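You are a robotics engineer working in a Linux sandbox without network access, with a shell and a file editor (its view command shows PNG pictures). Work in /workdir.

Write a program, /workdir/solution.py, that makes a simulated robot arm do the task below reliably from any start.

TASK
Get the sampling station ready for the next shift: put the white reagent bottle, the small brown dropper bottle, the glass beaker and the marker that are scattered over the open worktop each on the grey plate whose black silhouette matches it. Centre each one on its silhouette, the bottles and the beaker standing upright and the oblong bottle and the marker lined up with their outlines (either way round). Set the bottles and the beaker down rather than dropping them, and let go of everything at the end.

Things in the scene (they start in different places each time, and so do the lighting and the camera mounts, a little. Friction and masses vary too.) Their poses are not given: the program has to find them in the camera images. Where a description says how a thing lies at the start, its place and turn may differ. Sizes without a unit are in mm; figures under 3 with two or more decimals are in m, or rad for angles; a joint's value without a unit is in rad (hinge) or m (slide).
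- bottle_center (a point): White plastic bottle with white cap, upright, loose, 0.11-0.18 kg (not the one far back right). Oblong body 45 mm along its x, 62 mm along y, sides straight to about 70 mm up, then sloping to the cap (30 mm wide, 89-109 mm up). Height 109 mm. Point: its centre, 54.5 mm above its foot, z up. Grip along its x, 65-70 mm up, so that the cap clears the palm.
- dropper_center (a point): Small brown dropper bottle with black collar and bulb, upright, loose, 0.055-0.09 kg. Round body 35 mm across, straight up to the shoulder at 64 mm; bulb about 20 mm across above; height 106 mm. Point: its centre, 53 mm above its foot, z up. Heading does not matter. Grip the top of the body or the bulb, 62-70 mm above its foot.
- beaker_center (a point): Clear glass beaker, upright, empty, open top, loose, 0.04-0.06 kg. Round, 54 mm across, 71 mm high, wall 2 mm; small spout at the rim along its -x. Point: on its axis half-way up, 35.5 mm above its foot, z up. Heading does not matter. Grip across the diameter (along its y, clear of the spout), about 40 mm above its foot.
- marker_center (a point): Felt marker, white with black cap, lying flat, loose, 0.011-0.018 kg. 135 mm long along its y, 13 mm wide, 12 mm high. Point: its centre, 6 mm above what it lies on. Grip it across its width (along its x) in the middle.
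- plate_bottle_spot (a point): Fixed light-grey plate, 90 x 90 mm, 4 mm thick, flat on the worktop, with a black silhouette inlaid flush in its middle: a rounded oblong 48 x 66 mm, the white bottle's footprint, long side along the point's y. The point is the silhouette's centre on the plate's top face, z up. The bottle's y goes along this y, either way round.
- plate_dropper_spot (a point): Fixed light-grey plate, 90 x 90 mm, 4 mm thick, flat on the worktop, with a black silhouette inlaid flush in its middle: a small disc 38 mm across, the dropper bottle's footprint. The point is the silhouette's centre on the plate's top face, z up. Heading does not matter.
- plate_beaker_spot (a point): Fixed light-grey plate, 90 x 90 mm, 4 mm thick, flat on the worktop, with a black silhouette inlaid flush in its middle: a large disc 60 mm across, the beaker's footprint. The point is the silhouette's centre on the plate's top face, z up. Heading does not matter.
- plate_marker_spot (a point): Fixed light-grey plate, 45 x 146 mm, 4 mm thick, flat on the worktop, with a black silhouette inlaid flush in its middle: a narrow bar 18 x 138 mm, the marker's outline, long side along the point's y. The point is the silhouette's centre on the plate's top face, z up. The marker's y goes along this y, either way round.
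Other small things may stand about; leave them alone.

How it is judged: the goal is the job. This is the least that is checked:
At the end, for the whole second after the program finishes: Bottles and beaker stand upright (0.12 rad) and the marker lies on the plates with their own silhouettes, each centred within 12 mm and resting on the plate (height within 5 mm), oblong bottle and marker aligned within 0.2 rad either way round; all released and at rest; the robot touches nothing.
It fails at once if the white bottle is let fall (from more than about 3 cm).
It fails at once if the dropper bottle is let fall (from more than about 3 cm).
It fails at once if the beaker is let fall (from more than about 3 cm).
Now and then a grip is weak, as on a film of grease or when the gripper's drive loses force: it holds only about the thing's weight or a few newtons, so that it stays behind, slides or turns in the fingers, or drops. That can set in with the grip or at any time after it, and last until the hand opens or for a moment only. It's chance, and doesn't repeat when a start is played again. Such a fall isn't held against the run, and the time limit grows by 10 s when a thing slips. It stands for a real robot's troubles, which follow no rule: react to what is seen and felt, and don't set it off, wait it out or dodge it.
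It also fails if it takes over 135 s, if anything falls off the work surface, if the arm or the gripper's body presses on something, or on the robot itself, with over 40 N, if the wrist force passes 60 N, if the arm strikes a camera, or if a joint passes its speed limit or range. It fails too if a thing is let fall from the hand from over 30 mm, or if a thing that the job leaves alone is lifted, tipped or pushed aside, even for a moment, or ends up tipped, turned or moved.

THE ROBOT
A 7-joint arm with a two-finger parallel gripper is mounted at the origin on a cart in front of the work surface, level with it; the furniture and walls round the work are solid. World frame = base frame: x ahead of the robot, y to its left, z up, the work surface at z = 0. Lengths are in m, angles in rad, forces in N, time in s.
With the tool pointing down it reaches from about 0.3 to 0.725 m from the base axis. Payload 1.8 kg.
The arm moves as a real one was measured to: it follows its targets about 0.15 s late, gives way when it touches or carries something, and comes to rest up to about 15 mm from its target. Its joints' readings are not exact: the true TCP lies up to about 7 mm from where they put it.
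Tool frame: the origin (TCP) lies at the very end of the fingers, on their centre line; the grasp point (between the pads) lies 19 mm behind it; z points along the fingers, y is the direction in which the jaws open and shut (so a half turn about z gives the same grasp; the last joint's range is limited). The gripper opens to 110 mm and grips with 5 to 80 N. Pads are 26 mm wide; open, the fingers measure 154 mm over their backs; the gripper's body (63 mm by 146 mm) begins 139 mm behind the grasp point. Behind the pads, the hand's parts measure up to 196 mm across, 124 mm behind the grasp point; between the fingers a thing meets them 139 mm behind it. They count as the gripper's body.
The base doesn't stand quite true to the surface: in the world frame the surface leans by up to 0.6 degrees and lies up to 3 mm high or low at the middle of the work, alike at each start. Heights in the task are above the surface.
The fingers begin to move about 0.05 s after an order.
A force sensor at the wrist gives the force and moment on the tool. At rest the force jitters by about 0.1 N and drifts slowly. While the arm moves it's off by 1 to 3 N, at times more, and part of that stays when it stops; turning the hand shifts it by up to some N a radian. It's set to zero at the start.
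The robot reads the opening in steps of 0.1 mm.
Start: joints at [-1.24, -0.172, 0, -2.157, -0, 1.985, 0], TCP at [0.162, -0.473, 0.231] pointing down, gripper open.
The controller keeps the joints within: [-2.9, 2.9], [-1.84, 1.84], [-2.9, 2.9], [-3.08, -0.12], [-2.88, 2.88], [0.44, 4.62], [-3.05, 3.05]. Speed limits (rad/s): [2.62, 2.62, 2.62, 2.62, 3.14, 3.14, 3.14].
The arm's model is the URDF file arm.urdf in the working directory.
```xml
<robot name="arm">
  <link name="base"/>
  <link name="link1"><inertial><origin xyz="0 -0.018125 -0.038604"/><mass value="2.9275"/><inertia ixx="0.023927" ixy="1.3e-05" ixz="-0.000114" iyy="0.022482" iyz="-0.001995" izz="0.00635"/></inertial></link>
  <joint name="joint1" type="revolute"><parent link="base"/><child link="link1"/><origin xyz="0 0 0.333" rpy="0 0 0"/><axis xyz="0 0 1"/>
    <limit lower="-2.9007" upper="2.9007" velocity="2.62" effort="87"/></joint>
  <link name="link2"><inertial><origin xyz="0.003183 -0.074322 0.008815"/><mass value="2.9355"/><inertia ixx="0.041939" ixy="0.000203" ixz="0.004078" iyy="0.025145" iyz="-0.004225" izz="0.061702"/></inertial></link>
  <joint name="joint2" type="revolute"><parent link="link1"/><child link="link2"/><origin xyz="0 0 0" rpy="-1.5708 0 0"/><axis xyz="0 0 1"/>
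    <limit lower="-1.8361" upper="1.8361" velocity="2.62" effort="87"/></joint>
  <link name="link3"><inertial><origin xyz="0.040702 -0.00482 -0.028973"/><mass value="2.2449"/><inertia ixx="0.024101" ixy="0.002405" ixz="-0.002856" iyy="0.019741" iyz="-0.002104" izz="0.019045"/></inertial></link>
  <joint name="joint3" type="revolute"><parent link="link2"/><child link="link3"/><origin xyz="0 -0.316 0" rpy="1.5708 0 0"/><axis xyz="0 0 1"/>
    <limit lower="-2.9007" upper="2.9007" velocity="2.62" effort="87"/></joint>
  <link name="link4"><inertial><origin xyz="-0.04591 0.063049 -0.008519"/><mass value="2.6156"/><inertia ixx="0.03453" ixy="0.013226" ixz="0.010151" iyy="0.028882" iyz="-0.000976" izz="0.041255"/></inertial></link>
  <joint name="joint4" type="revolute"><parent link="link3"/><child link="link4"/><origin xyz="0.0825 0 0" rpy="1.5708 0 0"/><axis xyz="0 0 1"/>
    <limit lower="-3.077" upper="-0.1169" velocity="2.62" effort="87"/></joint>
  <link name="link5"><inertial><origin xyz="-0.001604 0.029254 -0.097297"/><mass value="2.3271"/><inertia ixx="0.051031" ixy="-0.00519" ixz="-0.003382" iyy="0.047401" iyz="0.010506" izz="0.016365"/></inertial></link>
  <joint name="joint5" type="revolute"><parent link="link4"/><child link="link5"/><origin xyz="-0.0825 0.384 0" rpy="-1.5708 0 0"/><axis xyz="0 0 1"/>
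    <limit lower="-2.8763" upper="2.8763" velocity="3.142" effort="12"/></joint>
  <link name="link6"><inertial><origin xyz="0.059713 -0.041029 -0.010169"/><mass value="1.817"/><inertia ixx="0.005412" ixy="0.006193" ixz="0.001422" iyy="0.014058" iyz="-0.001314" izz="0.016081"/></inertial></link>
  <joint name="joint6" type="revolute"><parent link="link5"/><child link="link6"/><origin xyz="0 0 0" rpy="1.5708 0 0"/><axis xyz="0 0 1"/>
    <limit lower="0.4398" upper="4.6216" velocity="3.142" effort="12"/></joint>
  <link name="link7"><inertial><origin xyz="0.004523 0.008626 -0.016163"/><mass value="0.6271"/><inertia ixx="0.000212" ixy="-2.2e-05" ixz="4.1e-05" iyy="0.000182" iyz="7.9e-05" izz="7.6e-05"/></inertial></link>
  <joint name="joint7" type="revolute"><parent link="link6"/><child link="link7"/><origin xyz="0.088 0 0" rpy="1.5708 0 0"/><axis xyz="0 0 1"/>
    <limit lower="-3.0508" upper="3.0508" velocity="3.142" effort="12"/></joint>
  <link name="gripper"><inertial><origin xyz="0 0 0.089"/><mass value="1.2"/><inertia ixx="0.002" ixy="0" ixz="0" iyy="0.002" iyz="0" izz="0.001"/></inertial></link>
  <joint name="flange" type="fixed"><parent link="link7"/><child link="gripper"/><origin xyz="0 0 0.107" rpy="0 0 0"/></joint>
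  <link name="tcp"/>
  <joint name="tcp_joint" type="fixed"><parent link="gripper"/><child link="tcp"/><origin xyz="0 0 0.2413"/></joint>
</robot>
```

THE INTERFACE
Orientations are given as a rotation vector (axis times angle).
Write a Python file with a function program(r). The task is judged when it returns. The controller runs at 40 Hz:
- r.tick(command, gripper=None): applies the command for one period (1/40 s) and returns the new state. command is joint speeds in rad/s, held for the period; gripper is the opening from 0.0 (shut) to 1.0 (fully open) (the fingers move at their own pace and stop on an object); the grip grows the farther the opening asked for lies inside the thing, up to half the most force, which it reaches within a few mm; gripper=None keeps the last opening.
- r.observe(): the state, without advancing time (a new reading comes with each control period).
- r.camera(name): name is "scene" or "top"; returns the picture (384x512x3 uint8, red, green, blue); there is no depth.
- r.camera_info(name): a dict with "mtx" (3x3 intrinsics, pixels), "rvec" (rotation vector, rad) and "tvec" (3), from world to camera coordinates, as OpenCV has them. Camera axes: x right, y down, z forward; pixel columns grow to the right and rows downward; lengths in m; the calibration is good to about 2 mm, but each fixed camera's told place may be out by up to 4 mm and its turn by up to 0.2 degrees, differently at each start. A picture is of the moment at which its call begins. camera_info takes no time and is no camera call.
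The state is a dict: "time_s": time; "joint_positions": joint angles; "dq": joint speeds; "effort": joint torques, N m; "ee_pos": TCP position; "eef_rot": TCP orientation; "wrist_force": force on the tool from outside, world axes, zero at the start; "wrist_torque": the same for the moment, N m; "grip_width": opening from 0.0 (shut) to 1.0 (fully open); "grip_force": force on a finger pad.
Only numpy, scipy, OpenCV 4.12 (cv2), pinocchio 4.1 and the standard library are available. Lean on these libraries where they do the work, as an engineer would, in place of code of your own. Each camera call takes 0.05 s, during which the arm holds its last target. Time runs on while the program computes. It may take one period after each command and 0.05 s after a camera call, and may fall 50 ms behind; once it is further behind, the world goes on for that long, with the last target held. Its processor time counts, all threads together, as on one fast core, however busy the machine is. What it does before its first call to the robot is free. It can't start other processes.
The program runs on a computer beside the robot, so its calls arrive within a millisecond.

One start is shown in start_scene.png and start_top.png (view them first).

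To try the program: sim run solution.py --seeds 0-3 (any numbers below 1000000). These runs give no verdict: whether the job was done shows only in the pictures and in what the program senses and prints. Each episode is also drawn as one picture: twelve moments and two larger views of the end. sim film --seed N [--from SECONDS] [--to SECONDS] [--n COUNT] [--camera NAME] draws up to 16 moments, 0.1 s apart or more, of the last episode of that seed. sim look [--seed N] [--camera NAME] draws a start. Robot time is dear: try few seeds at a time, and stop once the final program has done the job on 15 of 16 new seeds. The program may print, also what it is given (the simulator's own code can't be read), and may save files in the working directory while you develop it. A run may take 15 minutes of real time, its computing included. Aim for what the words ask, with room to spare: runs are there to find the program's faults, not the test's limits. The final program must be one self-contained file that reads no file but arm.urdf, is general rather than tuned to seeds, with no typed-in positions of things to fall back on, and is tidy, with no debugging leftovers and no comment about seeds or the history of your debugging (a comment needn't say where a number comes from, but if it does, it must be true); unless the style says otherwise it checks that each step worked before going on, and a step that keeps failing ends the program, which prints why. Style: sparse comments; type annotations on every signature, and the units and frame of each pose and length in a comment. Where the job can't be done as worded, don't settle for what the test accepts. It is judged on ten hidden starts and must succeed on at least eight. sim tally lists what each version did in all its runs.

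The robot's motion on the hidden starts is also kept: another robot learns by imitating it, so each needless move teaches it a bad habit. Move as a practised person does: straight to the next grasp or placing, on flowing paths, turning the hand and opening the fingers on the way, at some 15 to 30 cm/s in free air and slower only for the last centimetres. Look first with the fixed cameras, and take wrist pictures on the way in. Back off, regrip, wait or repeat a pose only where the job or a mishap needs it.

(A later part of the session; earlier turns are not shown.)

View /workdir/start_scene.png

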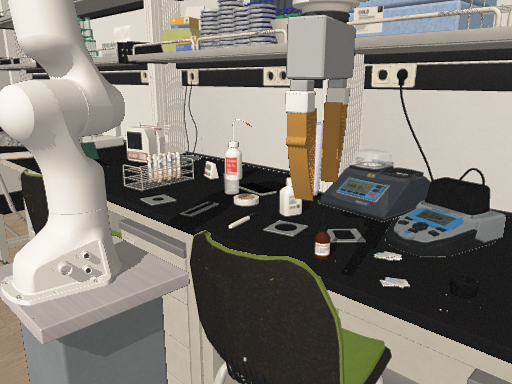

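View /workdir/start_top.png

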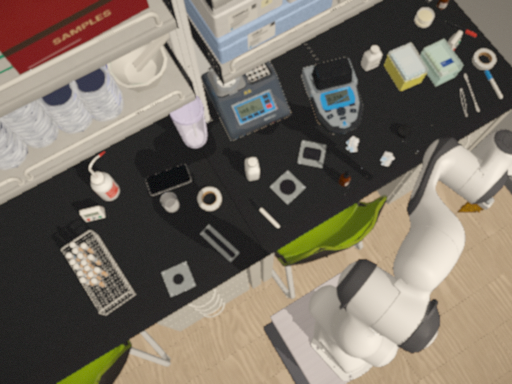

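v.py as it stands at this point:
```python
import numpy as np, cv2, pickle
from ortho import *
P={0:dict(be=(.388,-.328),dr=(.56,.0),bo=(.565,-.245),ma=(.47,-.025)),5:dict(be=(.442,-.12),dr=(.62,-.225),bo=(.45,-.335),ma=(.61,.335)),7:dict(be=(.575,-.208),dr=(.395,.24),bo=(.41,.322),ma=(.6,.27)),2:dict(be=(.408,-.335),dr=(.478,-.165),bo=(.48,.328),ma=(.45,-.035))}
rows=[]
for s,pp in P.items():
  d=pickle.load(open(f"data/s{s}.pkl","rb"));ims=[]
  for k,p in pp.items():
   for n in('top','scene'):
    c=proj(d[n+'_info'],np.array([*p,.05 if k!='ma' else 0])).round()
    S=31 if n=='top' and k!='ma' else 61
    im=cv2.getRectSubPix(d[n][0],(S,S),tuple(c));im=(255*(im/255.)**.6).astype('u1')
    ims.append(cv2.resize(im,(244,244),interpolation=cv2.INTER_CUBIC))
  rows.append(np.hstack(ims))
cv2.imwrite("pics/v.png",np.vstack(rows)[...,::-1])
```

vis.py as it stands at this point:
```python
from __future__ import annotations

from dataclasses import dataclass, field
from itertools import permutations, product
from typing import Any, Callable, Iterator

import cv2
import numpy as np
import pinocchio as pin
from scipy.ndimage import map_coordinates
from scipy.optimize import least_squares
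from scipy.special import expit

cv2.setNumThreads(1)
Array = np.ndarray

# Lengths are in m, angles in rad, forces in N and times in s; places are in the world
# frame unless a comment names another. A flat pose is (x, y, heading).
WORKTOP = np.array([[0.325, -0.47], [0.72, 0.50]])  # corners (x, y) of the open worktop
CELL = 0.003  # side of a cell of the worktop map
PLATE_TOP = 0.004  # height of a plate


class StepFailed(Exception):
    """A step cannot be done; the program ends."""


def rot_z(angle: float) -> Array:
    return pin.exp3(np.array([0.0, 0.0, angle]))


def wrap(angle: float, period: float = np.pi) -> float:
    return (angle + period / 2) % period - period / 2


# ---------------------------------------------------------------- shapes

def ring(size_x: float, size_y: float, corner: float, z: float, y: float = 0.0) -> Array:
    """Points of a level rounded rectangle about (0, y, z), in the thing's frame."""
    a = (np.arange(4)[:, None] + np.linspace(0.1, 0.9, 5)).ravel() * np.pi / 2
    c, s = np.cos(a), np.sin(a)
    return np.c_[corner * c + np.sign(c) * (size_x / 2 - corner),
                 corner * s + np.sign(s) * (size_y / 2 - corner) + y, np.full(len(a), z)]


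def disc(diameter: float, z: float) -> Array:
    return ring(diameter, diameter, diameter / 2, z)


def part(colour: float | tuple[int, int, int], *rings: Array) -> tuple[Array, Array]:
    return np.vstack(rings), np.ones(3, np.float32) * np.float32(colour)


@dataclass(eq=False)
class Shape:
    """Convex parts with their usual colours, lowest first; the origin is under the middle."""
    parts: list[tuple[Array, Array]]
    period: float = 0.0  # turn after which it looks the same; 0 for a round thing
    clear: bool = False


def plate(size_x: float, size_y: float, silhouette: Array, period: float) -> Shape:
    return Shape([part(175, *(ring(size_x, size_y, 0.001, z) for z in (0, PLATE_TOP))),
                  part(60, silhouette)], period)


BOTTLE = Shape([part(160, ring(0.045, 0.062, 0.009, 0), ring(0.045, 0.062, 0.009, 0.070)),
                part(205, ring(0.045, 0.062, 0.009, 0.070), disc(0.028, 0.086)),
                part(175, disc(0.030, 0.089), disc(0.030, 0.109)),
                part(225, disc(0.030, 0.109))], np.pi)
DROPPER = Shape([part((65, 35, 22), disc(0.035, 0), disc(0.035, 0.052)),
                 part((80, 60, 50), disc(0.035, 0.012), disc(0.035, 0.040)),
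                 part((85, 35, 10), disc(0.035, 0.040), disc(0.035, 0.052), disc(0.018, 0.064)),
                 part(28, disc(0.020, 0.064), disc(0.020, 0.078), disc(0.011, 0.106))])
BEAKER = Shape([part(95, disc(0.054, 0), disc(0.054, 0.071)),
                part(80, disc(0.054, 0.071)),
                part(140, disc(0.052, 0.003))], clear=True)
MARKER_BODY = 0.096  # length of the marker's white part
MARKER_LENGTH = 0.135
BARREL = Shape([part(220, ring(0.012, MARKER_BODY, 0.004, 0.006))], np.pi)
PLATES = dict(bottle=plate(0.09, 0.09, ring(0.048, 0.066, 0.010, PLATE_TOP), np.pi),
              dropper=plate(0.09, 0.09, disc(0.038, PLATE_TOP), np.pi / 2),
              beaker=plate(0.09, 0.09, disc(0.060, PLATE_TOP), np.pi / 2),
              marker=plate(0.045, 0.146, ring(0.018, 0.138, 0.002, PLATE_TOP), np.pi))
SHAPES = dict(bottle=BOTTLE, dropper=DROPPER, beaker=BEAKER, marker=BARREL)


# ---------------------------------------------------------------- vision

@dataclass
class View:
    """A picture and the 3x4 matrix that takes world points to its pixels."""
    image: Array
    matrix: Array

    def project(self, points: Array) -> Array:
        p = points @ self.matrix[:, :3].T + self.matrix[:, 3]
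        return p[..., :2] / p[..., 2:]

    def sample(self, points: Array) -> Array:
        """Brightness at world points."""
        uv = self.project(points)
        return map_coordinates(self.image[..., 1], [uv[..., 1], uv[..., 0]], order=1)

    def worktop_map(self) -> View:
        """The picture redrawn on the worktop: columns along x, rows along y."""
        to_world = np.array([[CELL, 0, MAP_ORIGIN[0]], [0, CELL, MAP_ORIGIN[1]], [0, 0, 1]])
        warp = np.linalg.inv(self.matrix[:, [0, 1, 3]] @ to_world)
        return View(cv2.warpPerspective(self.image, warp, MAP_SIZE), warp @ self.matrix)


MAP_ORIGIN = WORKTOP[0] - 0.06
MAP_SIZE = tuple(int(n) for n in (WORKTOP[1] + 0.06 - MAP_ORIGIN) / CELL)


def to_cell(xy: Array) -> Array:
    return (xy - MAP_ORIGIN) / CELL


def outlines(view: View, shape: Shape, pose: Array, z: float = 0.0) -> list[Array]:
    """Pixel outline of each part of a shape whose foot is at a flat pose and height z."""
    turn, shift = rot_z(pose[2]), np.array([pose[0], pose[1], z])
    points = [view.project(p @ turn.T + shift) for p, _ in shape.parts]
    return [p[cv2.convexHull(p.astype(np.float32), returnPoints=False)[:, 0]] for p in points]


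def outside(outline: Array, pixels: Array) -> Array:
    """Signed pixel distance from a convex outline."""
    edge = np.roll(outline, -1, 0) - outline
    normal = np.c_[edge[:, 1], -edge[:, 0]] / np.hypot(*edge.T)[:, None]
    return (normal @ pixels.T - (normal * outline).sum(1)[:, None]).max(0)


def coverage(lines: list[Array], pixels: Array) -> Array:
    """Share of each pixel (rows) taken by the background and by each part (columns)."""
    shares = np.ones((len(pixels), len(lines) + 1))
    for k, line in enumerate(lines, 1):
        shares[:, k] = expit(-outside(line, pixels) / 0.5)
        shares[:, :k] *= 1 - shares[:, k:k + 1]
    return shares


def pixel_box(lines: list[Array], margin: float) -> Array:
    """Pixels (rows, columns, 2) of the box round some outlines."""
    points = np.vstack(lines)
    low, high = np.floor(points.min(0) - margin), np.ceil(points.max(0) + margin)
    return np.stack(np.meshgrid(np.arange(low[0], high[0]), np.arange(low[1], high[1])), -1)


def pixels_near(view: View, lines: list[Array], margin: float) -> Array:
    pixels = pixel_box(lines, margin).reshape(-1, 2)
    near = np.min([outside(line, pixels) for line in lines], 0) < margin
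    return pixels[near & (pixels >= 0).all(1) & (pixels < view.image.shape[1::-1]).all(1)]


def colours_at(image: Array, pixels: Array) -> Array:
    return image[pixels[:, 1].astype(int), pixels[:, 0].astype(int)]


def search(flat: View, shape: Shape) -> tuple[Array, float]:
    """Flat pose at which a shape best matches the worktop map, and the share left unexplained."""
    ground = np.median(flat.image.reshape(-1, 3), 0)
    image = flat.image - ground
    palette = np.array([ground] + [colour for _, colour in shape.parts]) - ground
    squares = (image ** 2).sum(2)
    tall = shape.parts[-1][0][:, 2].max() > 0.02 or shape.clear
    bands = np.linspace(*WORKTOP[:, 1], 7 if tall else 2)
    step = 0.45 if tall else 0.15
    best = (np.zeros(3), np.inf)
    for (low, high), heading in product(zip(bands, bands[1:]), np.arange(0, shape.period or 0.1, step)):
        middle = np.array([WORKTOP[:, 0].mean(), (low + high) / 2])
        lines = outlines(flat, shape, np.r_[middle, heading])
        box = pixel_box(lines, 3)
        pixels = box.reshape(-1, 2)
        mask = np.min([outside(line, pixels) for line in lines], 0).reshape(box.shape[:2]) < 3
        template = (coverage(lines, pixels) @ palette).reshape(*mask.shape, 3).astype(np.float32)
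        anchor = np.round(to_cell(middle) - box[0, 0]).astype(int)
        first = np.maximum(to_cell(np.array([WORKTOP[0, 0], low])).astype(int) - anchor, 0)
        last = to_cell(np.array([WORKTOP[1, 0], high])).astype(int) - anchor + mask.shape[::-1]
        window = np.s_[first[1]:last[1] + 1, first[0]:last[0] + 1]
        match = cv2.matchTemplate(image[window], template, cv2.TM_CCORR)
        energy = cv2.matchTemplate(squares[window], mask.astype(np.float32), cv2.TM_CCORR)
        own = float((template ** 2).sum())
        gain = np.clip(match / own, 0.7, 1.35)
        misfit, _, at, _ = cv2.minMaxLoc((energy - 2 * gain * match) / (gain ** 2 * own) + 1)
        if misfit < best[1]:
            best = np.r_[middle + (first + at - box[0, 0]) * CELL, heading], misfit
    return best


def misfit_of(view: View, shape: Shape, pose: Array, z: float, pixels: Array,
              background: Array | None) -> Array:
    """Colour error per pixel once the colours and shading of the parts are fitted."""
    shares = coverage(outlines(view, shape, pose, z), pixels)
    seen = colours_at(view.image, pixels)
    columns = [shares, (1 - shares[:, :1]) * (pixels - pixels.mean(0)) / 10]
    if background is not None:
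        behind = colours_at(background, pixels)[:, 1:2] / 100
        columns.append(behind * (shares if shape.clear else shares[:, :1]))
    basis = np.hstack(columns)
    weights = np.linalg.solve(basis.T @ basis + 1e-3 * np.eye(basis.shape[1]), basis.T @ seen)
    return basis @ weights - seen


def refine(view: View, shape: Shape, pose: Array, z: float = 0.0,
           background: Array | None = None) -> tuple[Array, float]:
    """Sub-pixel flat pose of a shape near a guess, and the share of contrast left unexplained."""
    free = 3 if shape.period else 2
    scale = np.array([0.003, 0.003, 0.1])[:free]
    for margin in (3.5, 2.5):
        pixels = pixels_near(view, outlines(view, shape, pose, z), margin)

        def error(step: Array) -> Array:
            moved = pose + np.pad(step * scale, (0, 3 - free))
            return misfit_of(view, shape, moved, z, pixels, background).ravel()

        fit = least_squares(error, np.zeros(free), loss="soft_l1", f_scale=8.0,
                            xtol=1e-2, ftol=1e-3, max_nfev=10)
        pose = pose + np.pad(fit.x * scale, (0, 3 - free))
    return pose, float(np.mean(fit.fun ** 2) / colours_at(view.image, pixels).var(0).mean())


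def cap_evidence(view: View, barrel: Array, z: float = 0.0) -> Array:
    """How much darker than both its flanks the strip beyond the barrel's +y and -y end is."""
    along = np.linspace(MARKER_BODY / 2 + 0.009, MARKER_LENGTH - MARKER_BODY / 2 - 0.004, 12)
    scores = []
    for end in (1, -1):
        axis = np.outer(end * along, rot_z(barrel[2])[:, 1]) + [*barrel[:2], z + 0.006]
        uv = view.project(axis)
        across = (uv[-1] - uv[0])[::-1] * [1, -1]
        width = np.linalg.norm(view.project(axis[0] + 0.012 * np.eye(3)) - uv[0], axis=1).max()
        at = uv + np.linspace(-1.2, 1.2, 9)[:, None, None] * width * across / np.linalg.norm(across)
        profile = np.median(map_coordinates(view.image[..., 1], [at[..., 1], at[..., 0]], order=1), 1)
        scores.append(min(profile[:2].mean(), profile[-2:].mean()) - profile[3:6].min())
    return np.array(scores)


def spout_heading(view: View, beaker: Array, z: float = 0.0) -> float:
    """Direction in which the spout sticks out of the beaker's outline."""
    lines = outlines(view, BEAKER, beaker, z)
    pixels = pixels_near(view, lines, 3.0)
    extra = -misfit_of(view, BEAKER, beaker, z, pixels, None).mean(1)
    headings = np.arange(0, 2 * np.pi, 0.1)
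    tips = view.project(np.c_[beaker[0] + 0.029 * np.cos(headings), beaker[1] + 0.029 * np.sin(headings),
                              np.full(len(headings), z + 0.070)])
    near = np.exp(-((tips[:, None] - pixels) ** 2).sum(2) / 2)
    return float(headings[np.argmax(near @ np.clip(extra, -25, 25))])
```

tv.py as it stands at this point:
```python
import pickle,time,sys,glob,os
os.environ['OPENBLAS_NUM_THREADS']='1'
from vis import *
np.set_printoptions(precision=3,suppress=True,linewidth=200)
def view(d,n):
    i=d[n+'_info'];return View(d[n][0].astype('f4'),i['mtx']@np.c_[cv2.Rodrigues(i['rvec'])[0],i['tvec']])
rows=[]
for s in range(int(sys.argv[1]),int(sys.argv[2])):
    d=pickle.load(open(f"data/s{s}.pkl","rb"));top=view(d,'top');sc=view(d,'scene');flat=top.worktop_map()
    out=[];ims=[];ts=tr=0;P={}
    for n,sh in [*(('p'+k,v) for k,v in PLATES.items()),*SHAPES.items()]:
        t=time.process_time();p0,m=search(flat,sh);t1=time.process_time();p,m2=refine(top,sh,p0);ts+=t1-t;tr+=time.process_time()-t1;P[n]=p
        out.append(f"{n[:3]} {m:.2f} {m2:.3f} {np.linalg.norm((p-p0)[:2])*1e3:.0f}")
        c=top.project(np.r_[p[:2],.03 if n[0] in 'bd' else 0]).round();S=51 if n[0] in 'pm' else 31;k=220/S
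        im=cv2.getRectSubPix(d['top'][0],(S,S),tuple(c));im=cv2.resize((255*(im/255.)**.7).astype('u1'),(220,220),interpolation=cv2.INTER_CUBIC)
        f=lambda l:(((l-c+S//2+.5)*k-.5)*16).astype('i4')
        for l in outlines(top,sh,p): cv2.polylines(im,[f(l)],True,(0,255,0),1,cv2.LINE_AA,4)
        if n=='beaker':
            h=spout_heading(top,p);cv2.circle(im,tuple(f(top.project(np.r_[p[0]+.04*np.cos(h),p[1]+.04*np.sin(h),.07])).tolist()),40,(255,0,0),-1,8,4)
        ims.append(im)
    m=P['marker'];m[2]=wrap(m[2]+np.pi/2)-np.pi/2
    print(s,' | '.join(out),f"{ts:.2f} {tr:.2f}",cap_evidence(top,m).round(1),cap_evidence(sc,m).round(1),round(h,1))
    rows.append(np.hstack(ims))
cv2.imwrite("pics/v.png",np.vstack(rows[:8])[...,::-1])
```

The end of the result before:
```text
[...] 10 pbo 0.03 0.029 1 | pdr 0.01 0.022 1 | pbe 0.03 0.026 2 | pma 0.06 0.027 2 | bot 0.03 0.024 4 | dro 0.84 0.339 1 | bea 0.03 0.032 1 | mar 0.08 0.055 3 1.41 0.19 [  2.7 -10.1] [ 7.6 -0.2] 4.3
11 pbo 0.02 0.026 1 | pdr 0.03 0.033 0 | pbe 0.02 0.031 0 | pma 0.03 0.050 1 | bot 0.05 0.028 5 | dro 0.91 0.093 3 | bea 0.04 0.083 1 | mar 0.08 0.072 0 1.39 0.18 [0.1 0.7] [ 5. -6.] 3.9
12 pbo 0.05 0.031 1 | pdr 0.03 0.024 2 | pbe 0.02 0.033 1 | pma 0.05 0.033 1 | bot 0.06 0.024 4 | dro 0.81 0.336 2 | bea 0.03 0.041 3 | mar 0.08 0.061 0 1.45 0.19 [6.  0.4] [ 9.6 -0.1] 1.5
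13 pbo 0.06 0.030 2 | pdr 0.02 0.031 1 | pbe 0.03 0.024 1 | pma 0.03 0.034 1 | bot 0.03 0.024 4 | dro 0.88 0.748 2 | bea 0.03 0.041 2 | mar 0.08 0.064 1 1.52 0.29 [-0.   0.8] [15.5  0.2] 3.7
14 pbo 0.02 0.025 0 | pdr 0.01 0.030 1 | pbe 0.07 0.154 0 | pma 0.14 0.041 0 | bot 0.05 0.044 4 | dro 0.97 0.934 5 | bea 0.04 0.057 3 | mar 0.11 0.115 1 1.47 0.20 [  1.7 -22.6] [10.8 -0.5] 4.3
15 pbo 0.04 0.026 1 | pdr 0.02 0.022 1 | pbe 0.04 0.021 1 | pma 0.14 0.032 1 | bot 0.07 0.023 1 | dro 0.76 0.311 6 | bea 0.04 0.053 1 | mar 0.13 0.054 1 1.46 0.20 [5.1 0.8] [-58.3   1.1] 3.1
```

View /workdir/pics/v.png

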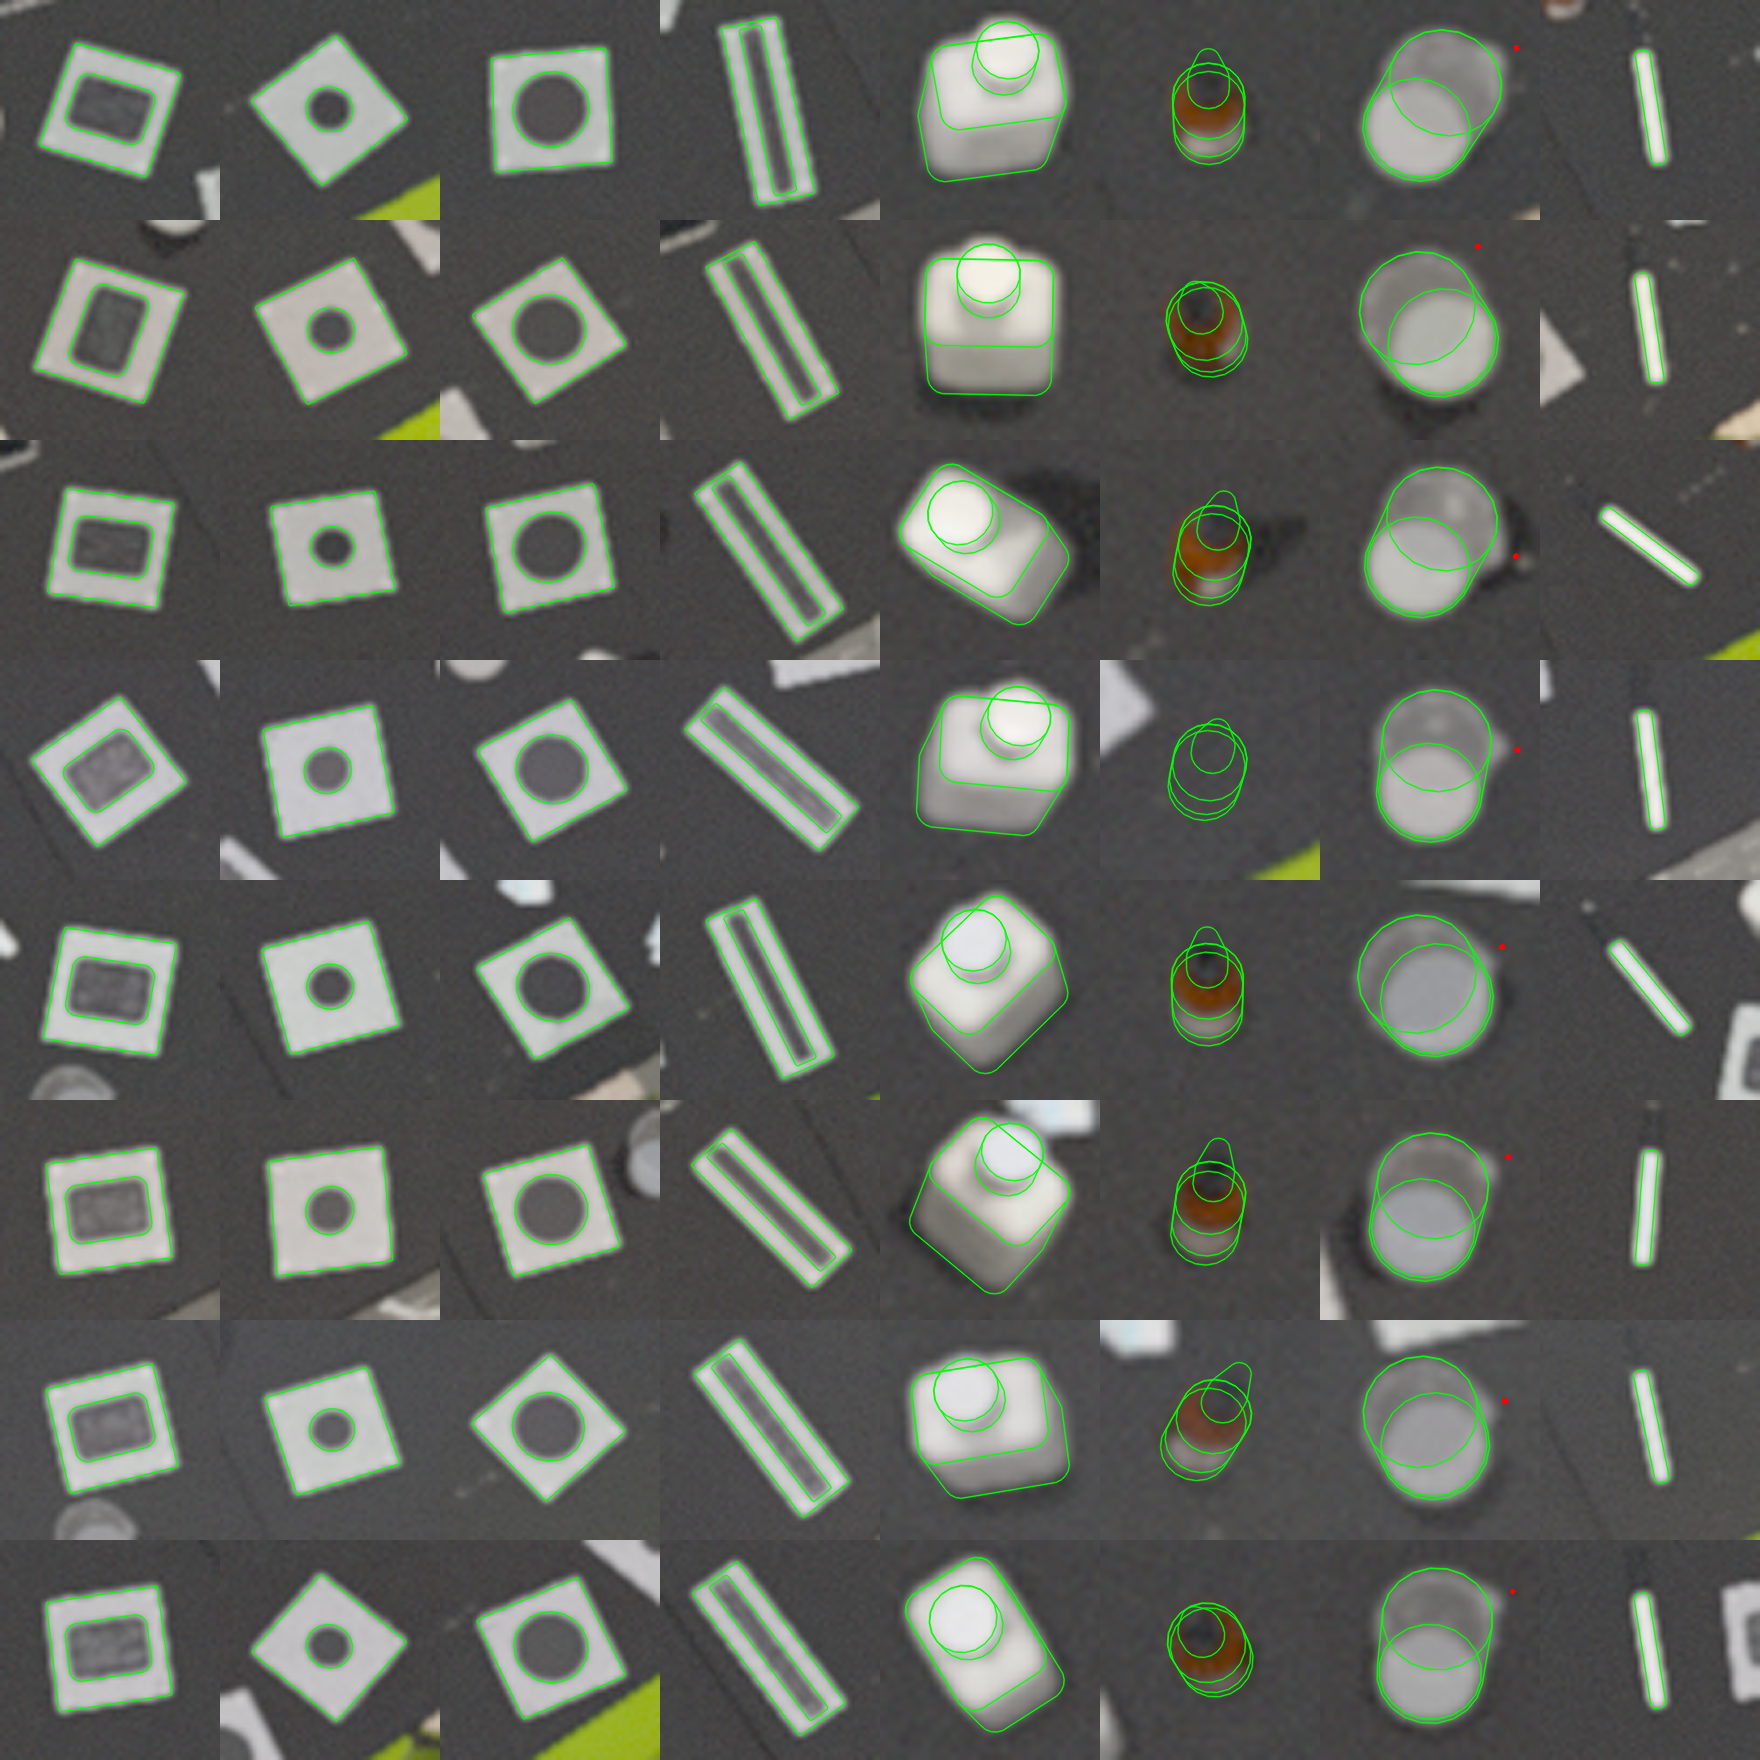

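```bash
cd /workdir; cat > v.py <<'E'
import pickle
from vis import *
def view(d,n):
    i=d[n+'_info'];return View(d[n][0].astype('f4'),i['mtx']@np.c_[cv2.Rodrigues(i['rvec'])[0],i['tvec']])
rows=[[],[]]
for s in range(16):
    d=pickle.load(open(f"data/s{s}.pkl","rb"));top=view(d,'top');sc=view(d,'scene')
    p,_=refine(top,BARREL,search(top.worktop_map(),BARREL)[0]);p[2]=wrap(p[2]+np.pi/2)-np.pi/2
    Y,X=np.mgrid[.11:-.11:-.0006,-.033:.033:.0006]
    P=np.stack([X,Y,X*0+.006],-1)@rot_z(p[2]).T+[*p[:2],0]
    for k,v in enumerate((top,sc)):
        uv=v.project(P).astype('f4');im=cv2.remap(v.image,uv[...,0],uv[...,1],cv2.INTER_LINEAR)
        rows[k].append(np.clip(im*(3.5 if k==0 else 4),0,255).astype('u1'))
cv2.imwrite("pics/v.png",np.vstack([np.hstack(r) for r in rows])[...,::-1])
E
python v.py
```

View /workdir/pics/v.png

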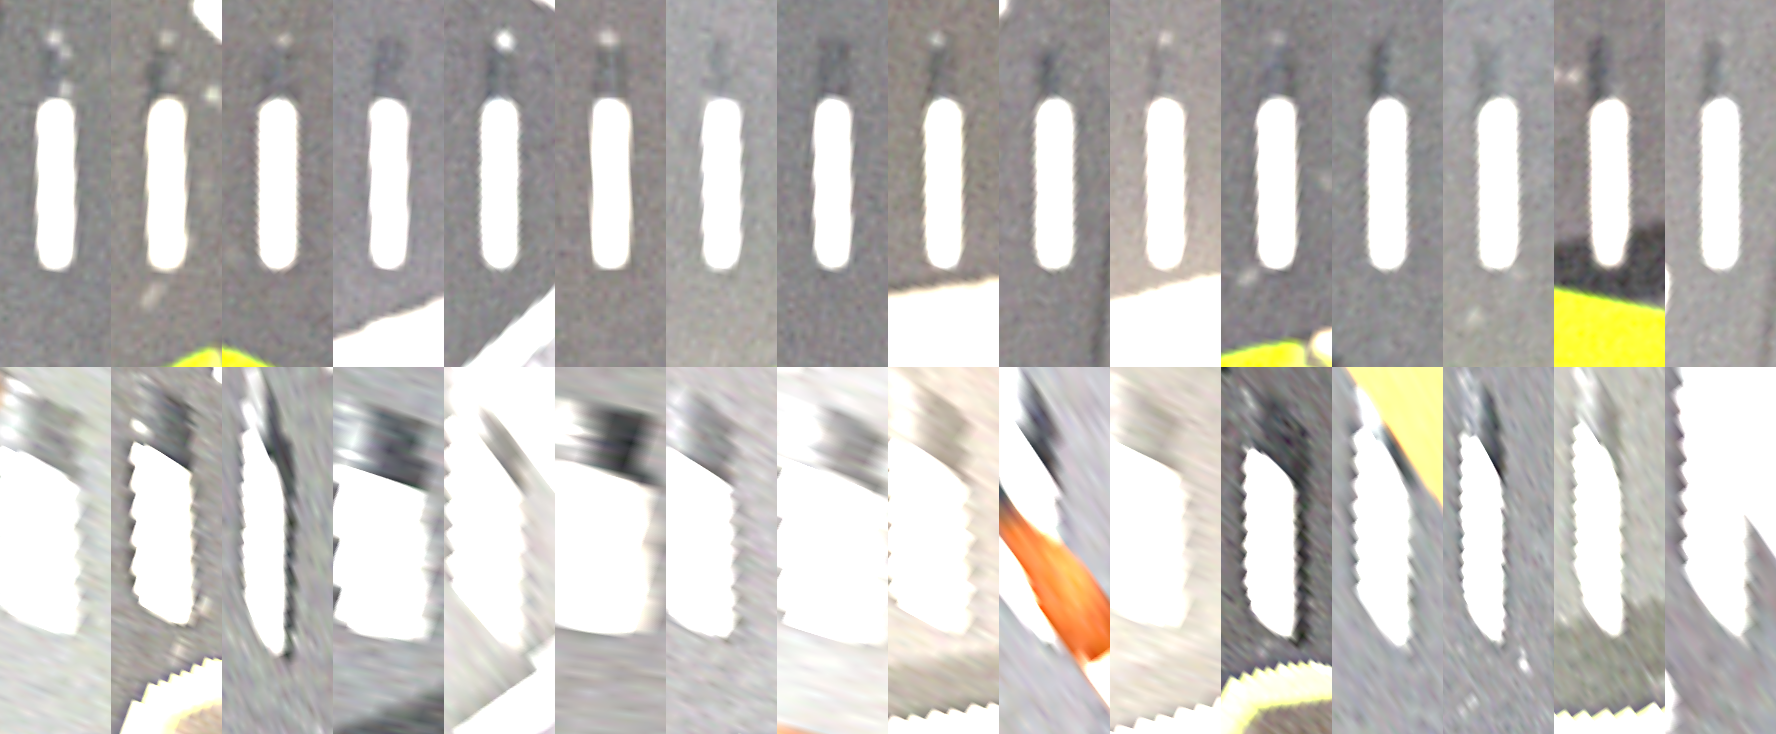

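```bash
cd /workdir; cat > v.py <<'E'
import pickle
from vis import *
np.set_printoptions(precision=1,suppress=True)
d=pickle.load(open("exp1.pkl","rb"))
def view(im,i): return View(im.astype('f4'),i['mtx']@np.c_[cv2.Rodrigues(i['rvec'])[0],i['tvec']])
ims=[];im2=[]
for p in d['pics']:
    top=view(p['top'],d['top']);s=p['s'];R=pin.exp3(s['eef_rot'])
    o=[]
    for H in (.42,.43,.44):
      c=s['ee_pos']-H*R[:,2]
      for dia in(.06,.064,.068):
        sh=Shape([part(70,disc(dia,0))]);q,m=refine(top,sh,np.r_[c[:2],0],c[2]);o.append(f"{(q-c)[:2]*1e3} {m:.2f}")
    print(*o)
    cc=top.project(c).round();S=51;k=220/S
    im=cv2.resize(cv2.getRectSubPix(p['top'],(S,S),tuple(cc)),(220,220),interpolation=cv2.INTER_CUBIC)
    for l in outlines(top,sh,q,c[2]): cv2.polylines(im,[(((l-cc+S//2+.5)*k-.5)*16).astype('i4')],True,(0,255,0),1,cv2.LINE_AA,4)
    ims.append(im)
    sc=view(p['scene'],d['scene']);cc=sc.project(c).round();cc[1]=max(cc[1],25)
    im=cv2.resize(cv2.getRectSubPix(p['scene'],(S,S),tuple(cc)),(220,220),interpolation=cv2.INTER_CUBIC)
    for H in (.42,.43,.44): cv2.circle(im,tuple((((sc.project(s['ee_pos']-H*R[:,2])-cc+S//2+.5)*k-.5)).astype(int).tolist()),2,(255,0,0),-1)
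    im2.append(im)
cv2.imwrite("pics/v.png",np.vstack([np.hstack(ims),np.hstack(im2)])[...,::-1])
E
python v.py
```

View /workdir/pics/v.png

```text
[ 30.3 -28.8] 0.40 [ 28.8 -30.5] 0.52 [ 18.1 -21.9] 0.51 [ 17.7 -21.1] 0.33 [ 20.2 -22.3] 0.35 [ 19.5 -24.6] 0.43 [ 6.8 -6.2] 0.47 [ 9.8 -9.2] 0.51 [ 3.  -2.3] 0.35
[ 7.7 -6.1] 0.76 [ 11.7 -11.2] 0.60 [ 12.8 -12.7] 0.57 [ 8.2 -9.5] 0.66 [ 26.6 -33.7] 0.50 [ 26.1 -35.3] 0.55 [ 13.3 -29.4] 0.36 [ 13.9 -31.5] 0.39 [ 14.5 -33.7] 0.43
[ 3.5 -3.4] 0.41 [ 5.4 -4.5] 0.52 [ 9.1 -6.9] 0.66 [-0.9 -0.5] 0.41 [ 1.4 -2. ] 0.59 [ 5.5 -4.9] 0.79 [-5.3  2.3] 0.40 [-2.   0.1] 0.72 [ 2.  -2.8] 0.87
[ 4.7 -3.6] 0.50 [ 6.2 -4.7] 0.48 [ 8.4 -6.1] 0.49 [ 0.3 -0.8] 0.52 [ 2. -2.] 0.50 [ 4.2 -3.7] 0.53 [-4.2  2. ] 0.51 [-2.3  0.6] 0.52 [-0.2 -1. ] 0.57
[ 9.5 -4.6] 0.78 [14.8 -7.7] 0.61 [16.9 -8.3] 0.56 [ 8.2 -4. ] 0.78 [-0.1 -0.4] 0.85 [ 40.9 -14. ] 0.60 [-5.   3.4] 0.92 [ 33.5 -13.6] 0.51 [ 34.  -13.8] 0.55
[ 5.7 -1.5] 0.56 [ 6.6 -1.1] 0.54 [ 9.6 -0.8] 0.64 [ 1.9 -2.1] 0.56 [ 3.1 -1.9] 0.59 [ 6.8 -1.9] 0.74 [-2.  -3.1] 0.56 [-0.4 -2.8] 0.64 [ 4.6 -3.2] 0.83
[ 7.7 -1.6] 0.72 [10.4 -1.5] 0.74 [14.2 -2.9] 0.70 [ 4.4 -2.7] 0.77 [ 7.7 -3.1] 0.81 [14.6 -6.9] 0.73 [ 2.2 -4.2] 0.86 [ 5.3 -5. ] 0.85 [ 14.5 -11.4] 0.74
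[10.6 -0.8] 0.76 [13.  -0.6] 0.71 [16.8 -1.9] 0.72 [ 8.2 -1.6] 0.82 [15.4 -4.5] 0.75 [17.1 -6. ] 0.75 [13.1 -5.1] 0.77 [ 40.2 -22.9] 0.58 [ 37.8 -25. ] 0.60
[ 4.6 -2. ] 0.32 [ 5.5 -2.8] 0.35 [ 8.3 -3.3] 0.47 [-0.5  0.2] 0.33 [ 0.6 -0.6] 0.36 [ 3.8 -1.2] 0.52 [-5.6  2.3] 0.33 [-4.1  1.5] 0.38 [-0.5  0.7] 0.56
```

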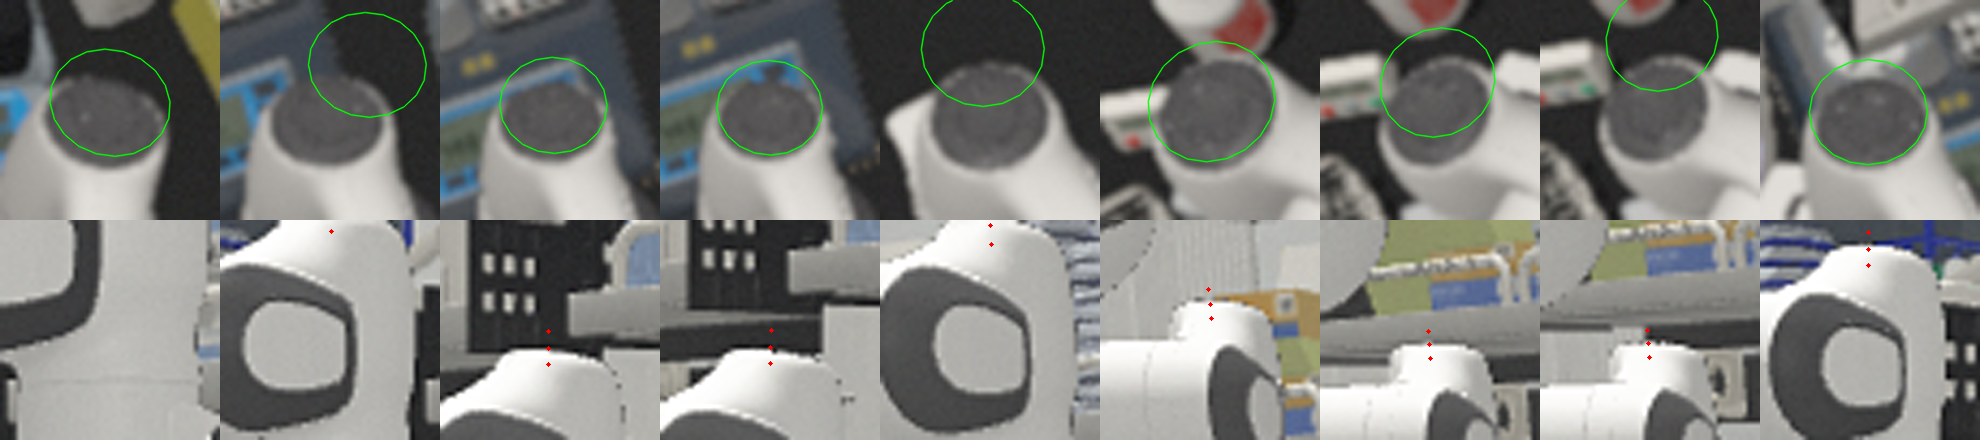

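```bash
cd /workdir; cat > v.py <<'E'
import pickle
from vis import *
np.set_printoptions(precision=1,suppress=True,linewidth=200)
d=pickle.load(open("exp1.pkl","rb"))
def view(im,i): return View(im.astype('f4'),i['mtx']@np.c_[cv2.Rodrigues(i['rvec'])[0],i['tvec']])
M=pin.buildModelFromUrdf("arm.urdf");D=M.createData()
ims=[]
for p in d['pics']:
    top=view(p['top'],d['top']);s=p['s'];pin.forwardKinematics(M,D,s['joint_positions']);T=D.oMi[6]
    A,B=np.mgrid[.05:-.05:-.0005,.05:-.05:-.0005]
    W=lambda a,b:np.stack([.088+a,a*0+.082,b],-1)@T.rotation.T+T.translation
    ims.append(top.sample(W(A,B)))
    ph=np.radians(np.arange(-120,121,15))[:,None];r=np.arange(.015,.045,.00025)
    g=np.gradient(top.sample(W(-r*np.cos(ph),r*np.sin(ph))),axis=1)
    from scipy.ndimage import gaussian_filter1d as G
    print(r[G(g,5,axis=1).argmax(1)]*1e3, (W(np.array(0.),np.array(0.))-s['ee_pos'])*1e3)
cv2.imwrite("pics/v.png",np.hstack(ims))
E
python v.py
```

View /workdir/pics/v.png

```text
[28.8 32.  33.8 34.5 34.5 34.  33.8 32.8 33.3 33.  32.8 33.3 32.5 31.5 28.3 24.3 23. ] [  2.7  -1.7 430.3]
[30.5 32.3 33.8 34.3 33.5 33.3 31.8 31.5 32.  32.3 32.8 33.  32.5 31.5 15.  27.  24.3] [  2.8  -0.7 430.3]
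[29.5 31.8 33.3 33.3 33.3 32.3 31.8 32.  32.5 32.5 33.5 33.3 33.3 31.3 30.3 25.8 25.8] [  2.6  -1.8 430.3]
[29.  31.  32.8 33.3 33.3 32.8 32.8 32.3 32.8 32.8 33.3 33.8 33.3 31.8 29.5 29.  26. ] [  6.1  -2.5 430.2]
[32.3 33.3 33.  33.  32.5 31.8 31.  31.5 30.8 31.3 32.  32.5 32.5 31.8 30.5 29.3 28.5] [  8.9   2.1 430.2]
[29.8 30.5 31.3 30.5 30.5 31.  30.3 31.  31.  32.3 33.3 34.3 34.3 34.5 33.3 32.  31.5] [ -6.8  -6.6 430.2]
[28.8 30.  30.8 30.5 31.  31.  30.3 31.3 31.5 32.8 33.5 34.3 34.8 34.5 32.8 32.  28.3] [  2.5   3.3 430.3]
[28.3 29.5 30.  30.  30.5 31.  30.8 31.5 32.3 32.5 33.5 34.5 35.3 34.  33.  30.8 30. ] [  4.7   5.1 430.2]
[29.3 31.8 33.  33.3 32.8 32.3 32.  32.  32.  32.  32.5 33.3 33.3 31.8 29.5 29.  28. ] [  4.7   2.1 430.3]
[ WARN:0@0.691] global loadsave.cpp:1063 imwrite_ Unsupported depth image for selected encoder is fallbacked to CV_8U.
```

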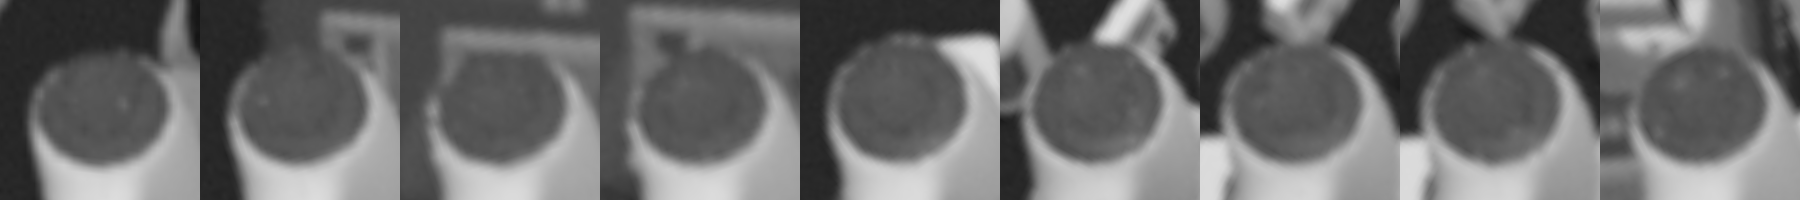

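```bash
cd /workdir; python - <<'E'
s=open('vis.py').read()
s=s.replace("from scipy.ndimage import map_coordinates","from scipy.ndimage import gaussian_filter1d, map_coordinates")
s=s.replace('''    clear: bool = False
''','''    clear: bool = False
    tint: tuple[float, float, float] = (0.0, 1.0, 0.0)  # mix of red, green, blue that shows it best
''')
s=s.replace('''disc(0.011, 0.106))])''','''disc(0.011, 0.106))],
                tint=(1.0, -0.4, -0.4))''')
s=s.replace("part((65, 35, 22)","part((55, 32, 20)").replace("part((80, 60, 50)","part((70, 48, 38)")
s=s.replace('''    ground = np.median(flat.image.reshape(-1, 3), 0)
    image = flat.image - ground
    palette = np.array([ground] + [colour for _, colour in shape.parts]) - ground
    squares = (image ** 2).sum(2)
''','''    image = flat.image @ np.float32(shape.tint)
    ground = np.median(image)
    image -= ground
    palette = np.array([ground] + [colour @ shape.tint for _, colour in shape.parts]) - ground
    squares = image ** 2
''').replace("reshape(*mask.shape, 3)","reshape(mask.shape)")
s=s.replace('''    seen = colours_at(view.image, pixels)
''','''    seen = colours_at(view.image, pixels) @ shape.tint
''').replace("colours_at(background, pixels)[:, 1:2] / 100","(colours_at(background, pixels) @ shape.tint)[:, None] / 100")
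s=s.replace("colours_at(view.image, pixels).var(0).mean())","(colours_at(view.image, pixels) @ shape.tint).var())").replace("background).ravel()","background)").replace("pixels, None).mean(1)","pixels, None)")
s=s.replace("np.linspace(-1.2, 1.2, 9)","np.linspace(-1.3, 1.3, 21)").replace("min(profile[:2].mean(), profile[-2:].mean()) - profile[3:6].min())","min(profile[:3].mean(), profile[-3:].mean()) - profile[5:-5].min())").replace("return np.array(scores)","return np.clip(scores, 0, 12)")
s=s.replace("np.median(map_coordinates(view.image[..., 1], [at[..., 1], at[..., 0]], order=1), 1)","np.median(map_coordinates(grey, [at[..., 1], at[..., 0]], order=1), 1)").replace("    scores = []\n","    grey, scores = view.image.mean(2), []\n")
open('vis.py','w').write(s)
s=open('tv.py').read()
s=s.replace("if n[0] in 'pm' else 31","if n[0] in 'pm' else 31").replace("        ims.append(im)","        if n in('dropper','beaker'): ims.append(im)").replace('''np.vstack(rows[:8])''','''np.vstack([np.hstack(rows[i:i+4]) for i in range(0,len(rows),4)])''')
open('tv.py','w').write(s)
E
python tv.py 0 16
```

View /workdir/pics/v.png

```text
0 pbo 0.03 0.023 2 | pdr 0.02 0.030 2 | pbe 0.02 0.031 0 | pma 0.08 0.044 2 | bot 0.03 0.023 3 | dro 0.10 0.044 2 | bea 0.05 0.059 1 | mar 0.06 0.063 1 0.34 0.17 [4.2 1. ] [7.7 0. ] 4.7
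1 pbo 0.03 0.022 2 | pdr 0.02 0.020 2 | pbe 0.02 0.021 1 | pma 0.05 0.038 2 | bot 0.04 0.034 6 | dro 0.06 0.053 2 | bea 0.03 0.039 2 | mar 0.10 0.064 1 0.40 0.19 [7.9 0.4] [12.   2.6] 5.0
2 pbo 0.04 0.027 1 | pdr 0.02 0.031 1 | pbe 0.04 0.024 2 | pma 0.05 0.037 1 | bot 0.10 0.029 4 | dro 0.14 0.039 3 | bea 0.05 0.071 1 | mar 0.05 0.065 0 0.35 0.18 [2.6 0.2] [12.  3.] 3.7
3 pbo 0.05 0.031 2 | pdr 0.03 0.027 1 | pbe 0.02 0.025 1 | pma 0.03 0.034 0 | bot 0.09 0.020 5 | dro 0.08 0.058 3 | bea 0.03 0.063 1 | mar 0.06 0.056 0 0.34 0.17 [6.4 0. ] [12.  0.] 4.1
4 pbo 0.03 0.026 0 | pdr 0.02 0.029 1 | pbe 0.04 0.027 1 | pma 0.08 0.041 2 | bot 0.06 0.022 5 | dro 0.07 0.055 1 | bea 0.04 0.060 3 | mar 0.09 0.072 2 0.36 0.19 [6.4 0.6] [12.   5.8] 4.5
5 pbo 0.05 0.033 2 | pdr 0.01 0.028 1 | pbe 0.01 0.026 0 | pma 0.07 0.035 2 | bot 0.19 0.093 2 | dro 0.13 0.064 2 | bea 0.05 0.089 2 | mar 0.06 0.074 1 0.37 0.17 [4.6 0.5] [12.   0.5] 4.6
6 pbo 0.04 0.029 0 | pdr 0.02 0.026 0 | pbe 0.03 0.028 2 | pma 0.03 0.038 1 | bot 0.06 0.027 3 | dro 0.13 0.049 3 | bea 0.06 0.146 3 | mar 0.07 0.064 1 0.33 0.15 [4.5 0.2] [12.  1.] 4.4
7 pbo 0.02 0.034 0 | pdr 0.02 0.026 2 | pbe 0.03 0.025 2 | pma 0.06 0.035 2 | bot 0.10 0.018 4 | dro 0.11 0.037 3 | bea 0.04 0.084 2 | mar 0.05 0.065 2 0.32 0.16 [5.5 1. ] [12.   0.5] 4.5
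8 pbo 0.03 0.030 2 | pdr 0.02 0.035 1 | pbe 0.03 0.026 1 | pma 0.03 0.042 1 | bot 0.10 0.016 3 | dro 0.08 0.055 2 | bea 0.02 0.041 1 | mar 0.12 0.069 1 0.32 0.15 [7.3 0. ] [12.   0.4] 1.0
9 pbo 0.03 0.023 1 | pdr 0.01 0.025 1 | pbe 0.02 0.028 1 | pma 0.04 0.039 0 | bot 0.11 0.030 0 | dro 0.11 0.063 2 | bea 0.03 0.043 2 | mar 0.12 0.065 2 0.38 0.17 [9.  0.7] [12.  0.] 1.9
10 pbo 0.03 0.029 1 | pdr 0.01 0.022 1 | pbe 0.03 0.026 2 | pma 0.06 0.027 2 | bot 0.03 0.024 4 | dro 0.08 0.044 3 | bea 0.03 0.032 1 | mar 0.08 0.055 3 0.38 0.22 [5.3 0. ] [7.8 0.7] 4.3
11 pbo 0.02 0.028 1 | pdr 0.03 0.034 0 | pbe 0.02 0.032 0 | pma 0.03 0.052 1 | bot 0.05 0.028 5 | dro 0.10 0.067 3 | bea 0.04 0.083 1 | mar 0.08 0.072 0 0.38 0.19 [3.7 0.5] [10.6  0. ] 3.9
12 pbo 0.05 0.032 1 | pdr 0.03 0.026 2 | pbe 0.02 0.034 1 | pma 0.05 0.034 1 | bot 0.06 0.024 4 | dro 0.10 0.047 4 | bea 0.03 0.040 3 | mar 0.08 0.063 0 0.34 0.16 [8.8 1.2] [9.7 0.1] 1.4
13 pbo 0.06 0.030 2 | pdr 0.02 0.032 1 | pbe 0.03 0.025 1 | pma 0.03 0.035 1 | bot 0.03 0.024 4 | dro 0.10 0.045 3 | bea 0.03 0.041 2 | mar 0.08 0.065 1 0.34 0.16 [3.7 1.1] [12.   0.5] 3.7
14 pbo 0.02 0.025 0 | pdr 0.01 0.030 1 | pbe 0.06 0.154 0 | pma 0.14 0.041 0 | bot 0.04 0.044 4 | dro 0.13 0.069 0 | bea 0.04 0.056 3 | mar 0.10 0.116 1 0.36 0.17 [8.5 0. ] [11.   4.9] 4.3
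15 pbo 0.04 0.026 1 | pdr 0.02 0.023 1 | pbe 0.03 0.021 1 | pma 0.14 0.032 1 | bot 0.07 0.022 1 | dro 0.13 0.049 5 | bea 0.04 0.052 1 | mar 0.13 0.055 1 0.40 0.22 [7.6 1.2] [0.  1.3] 3.1
```

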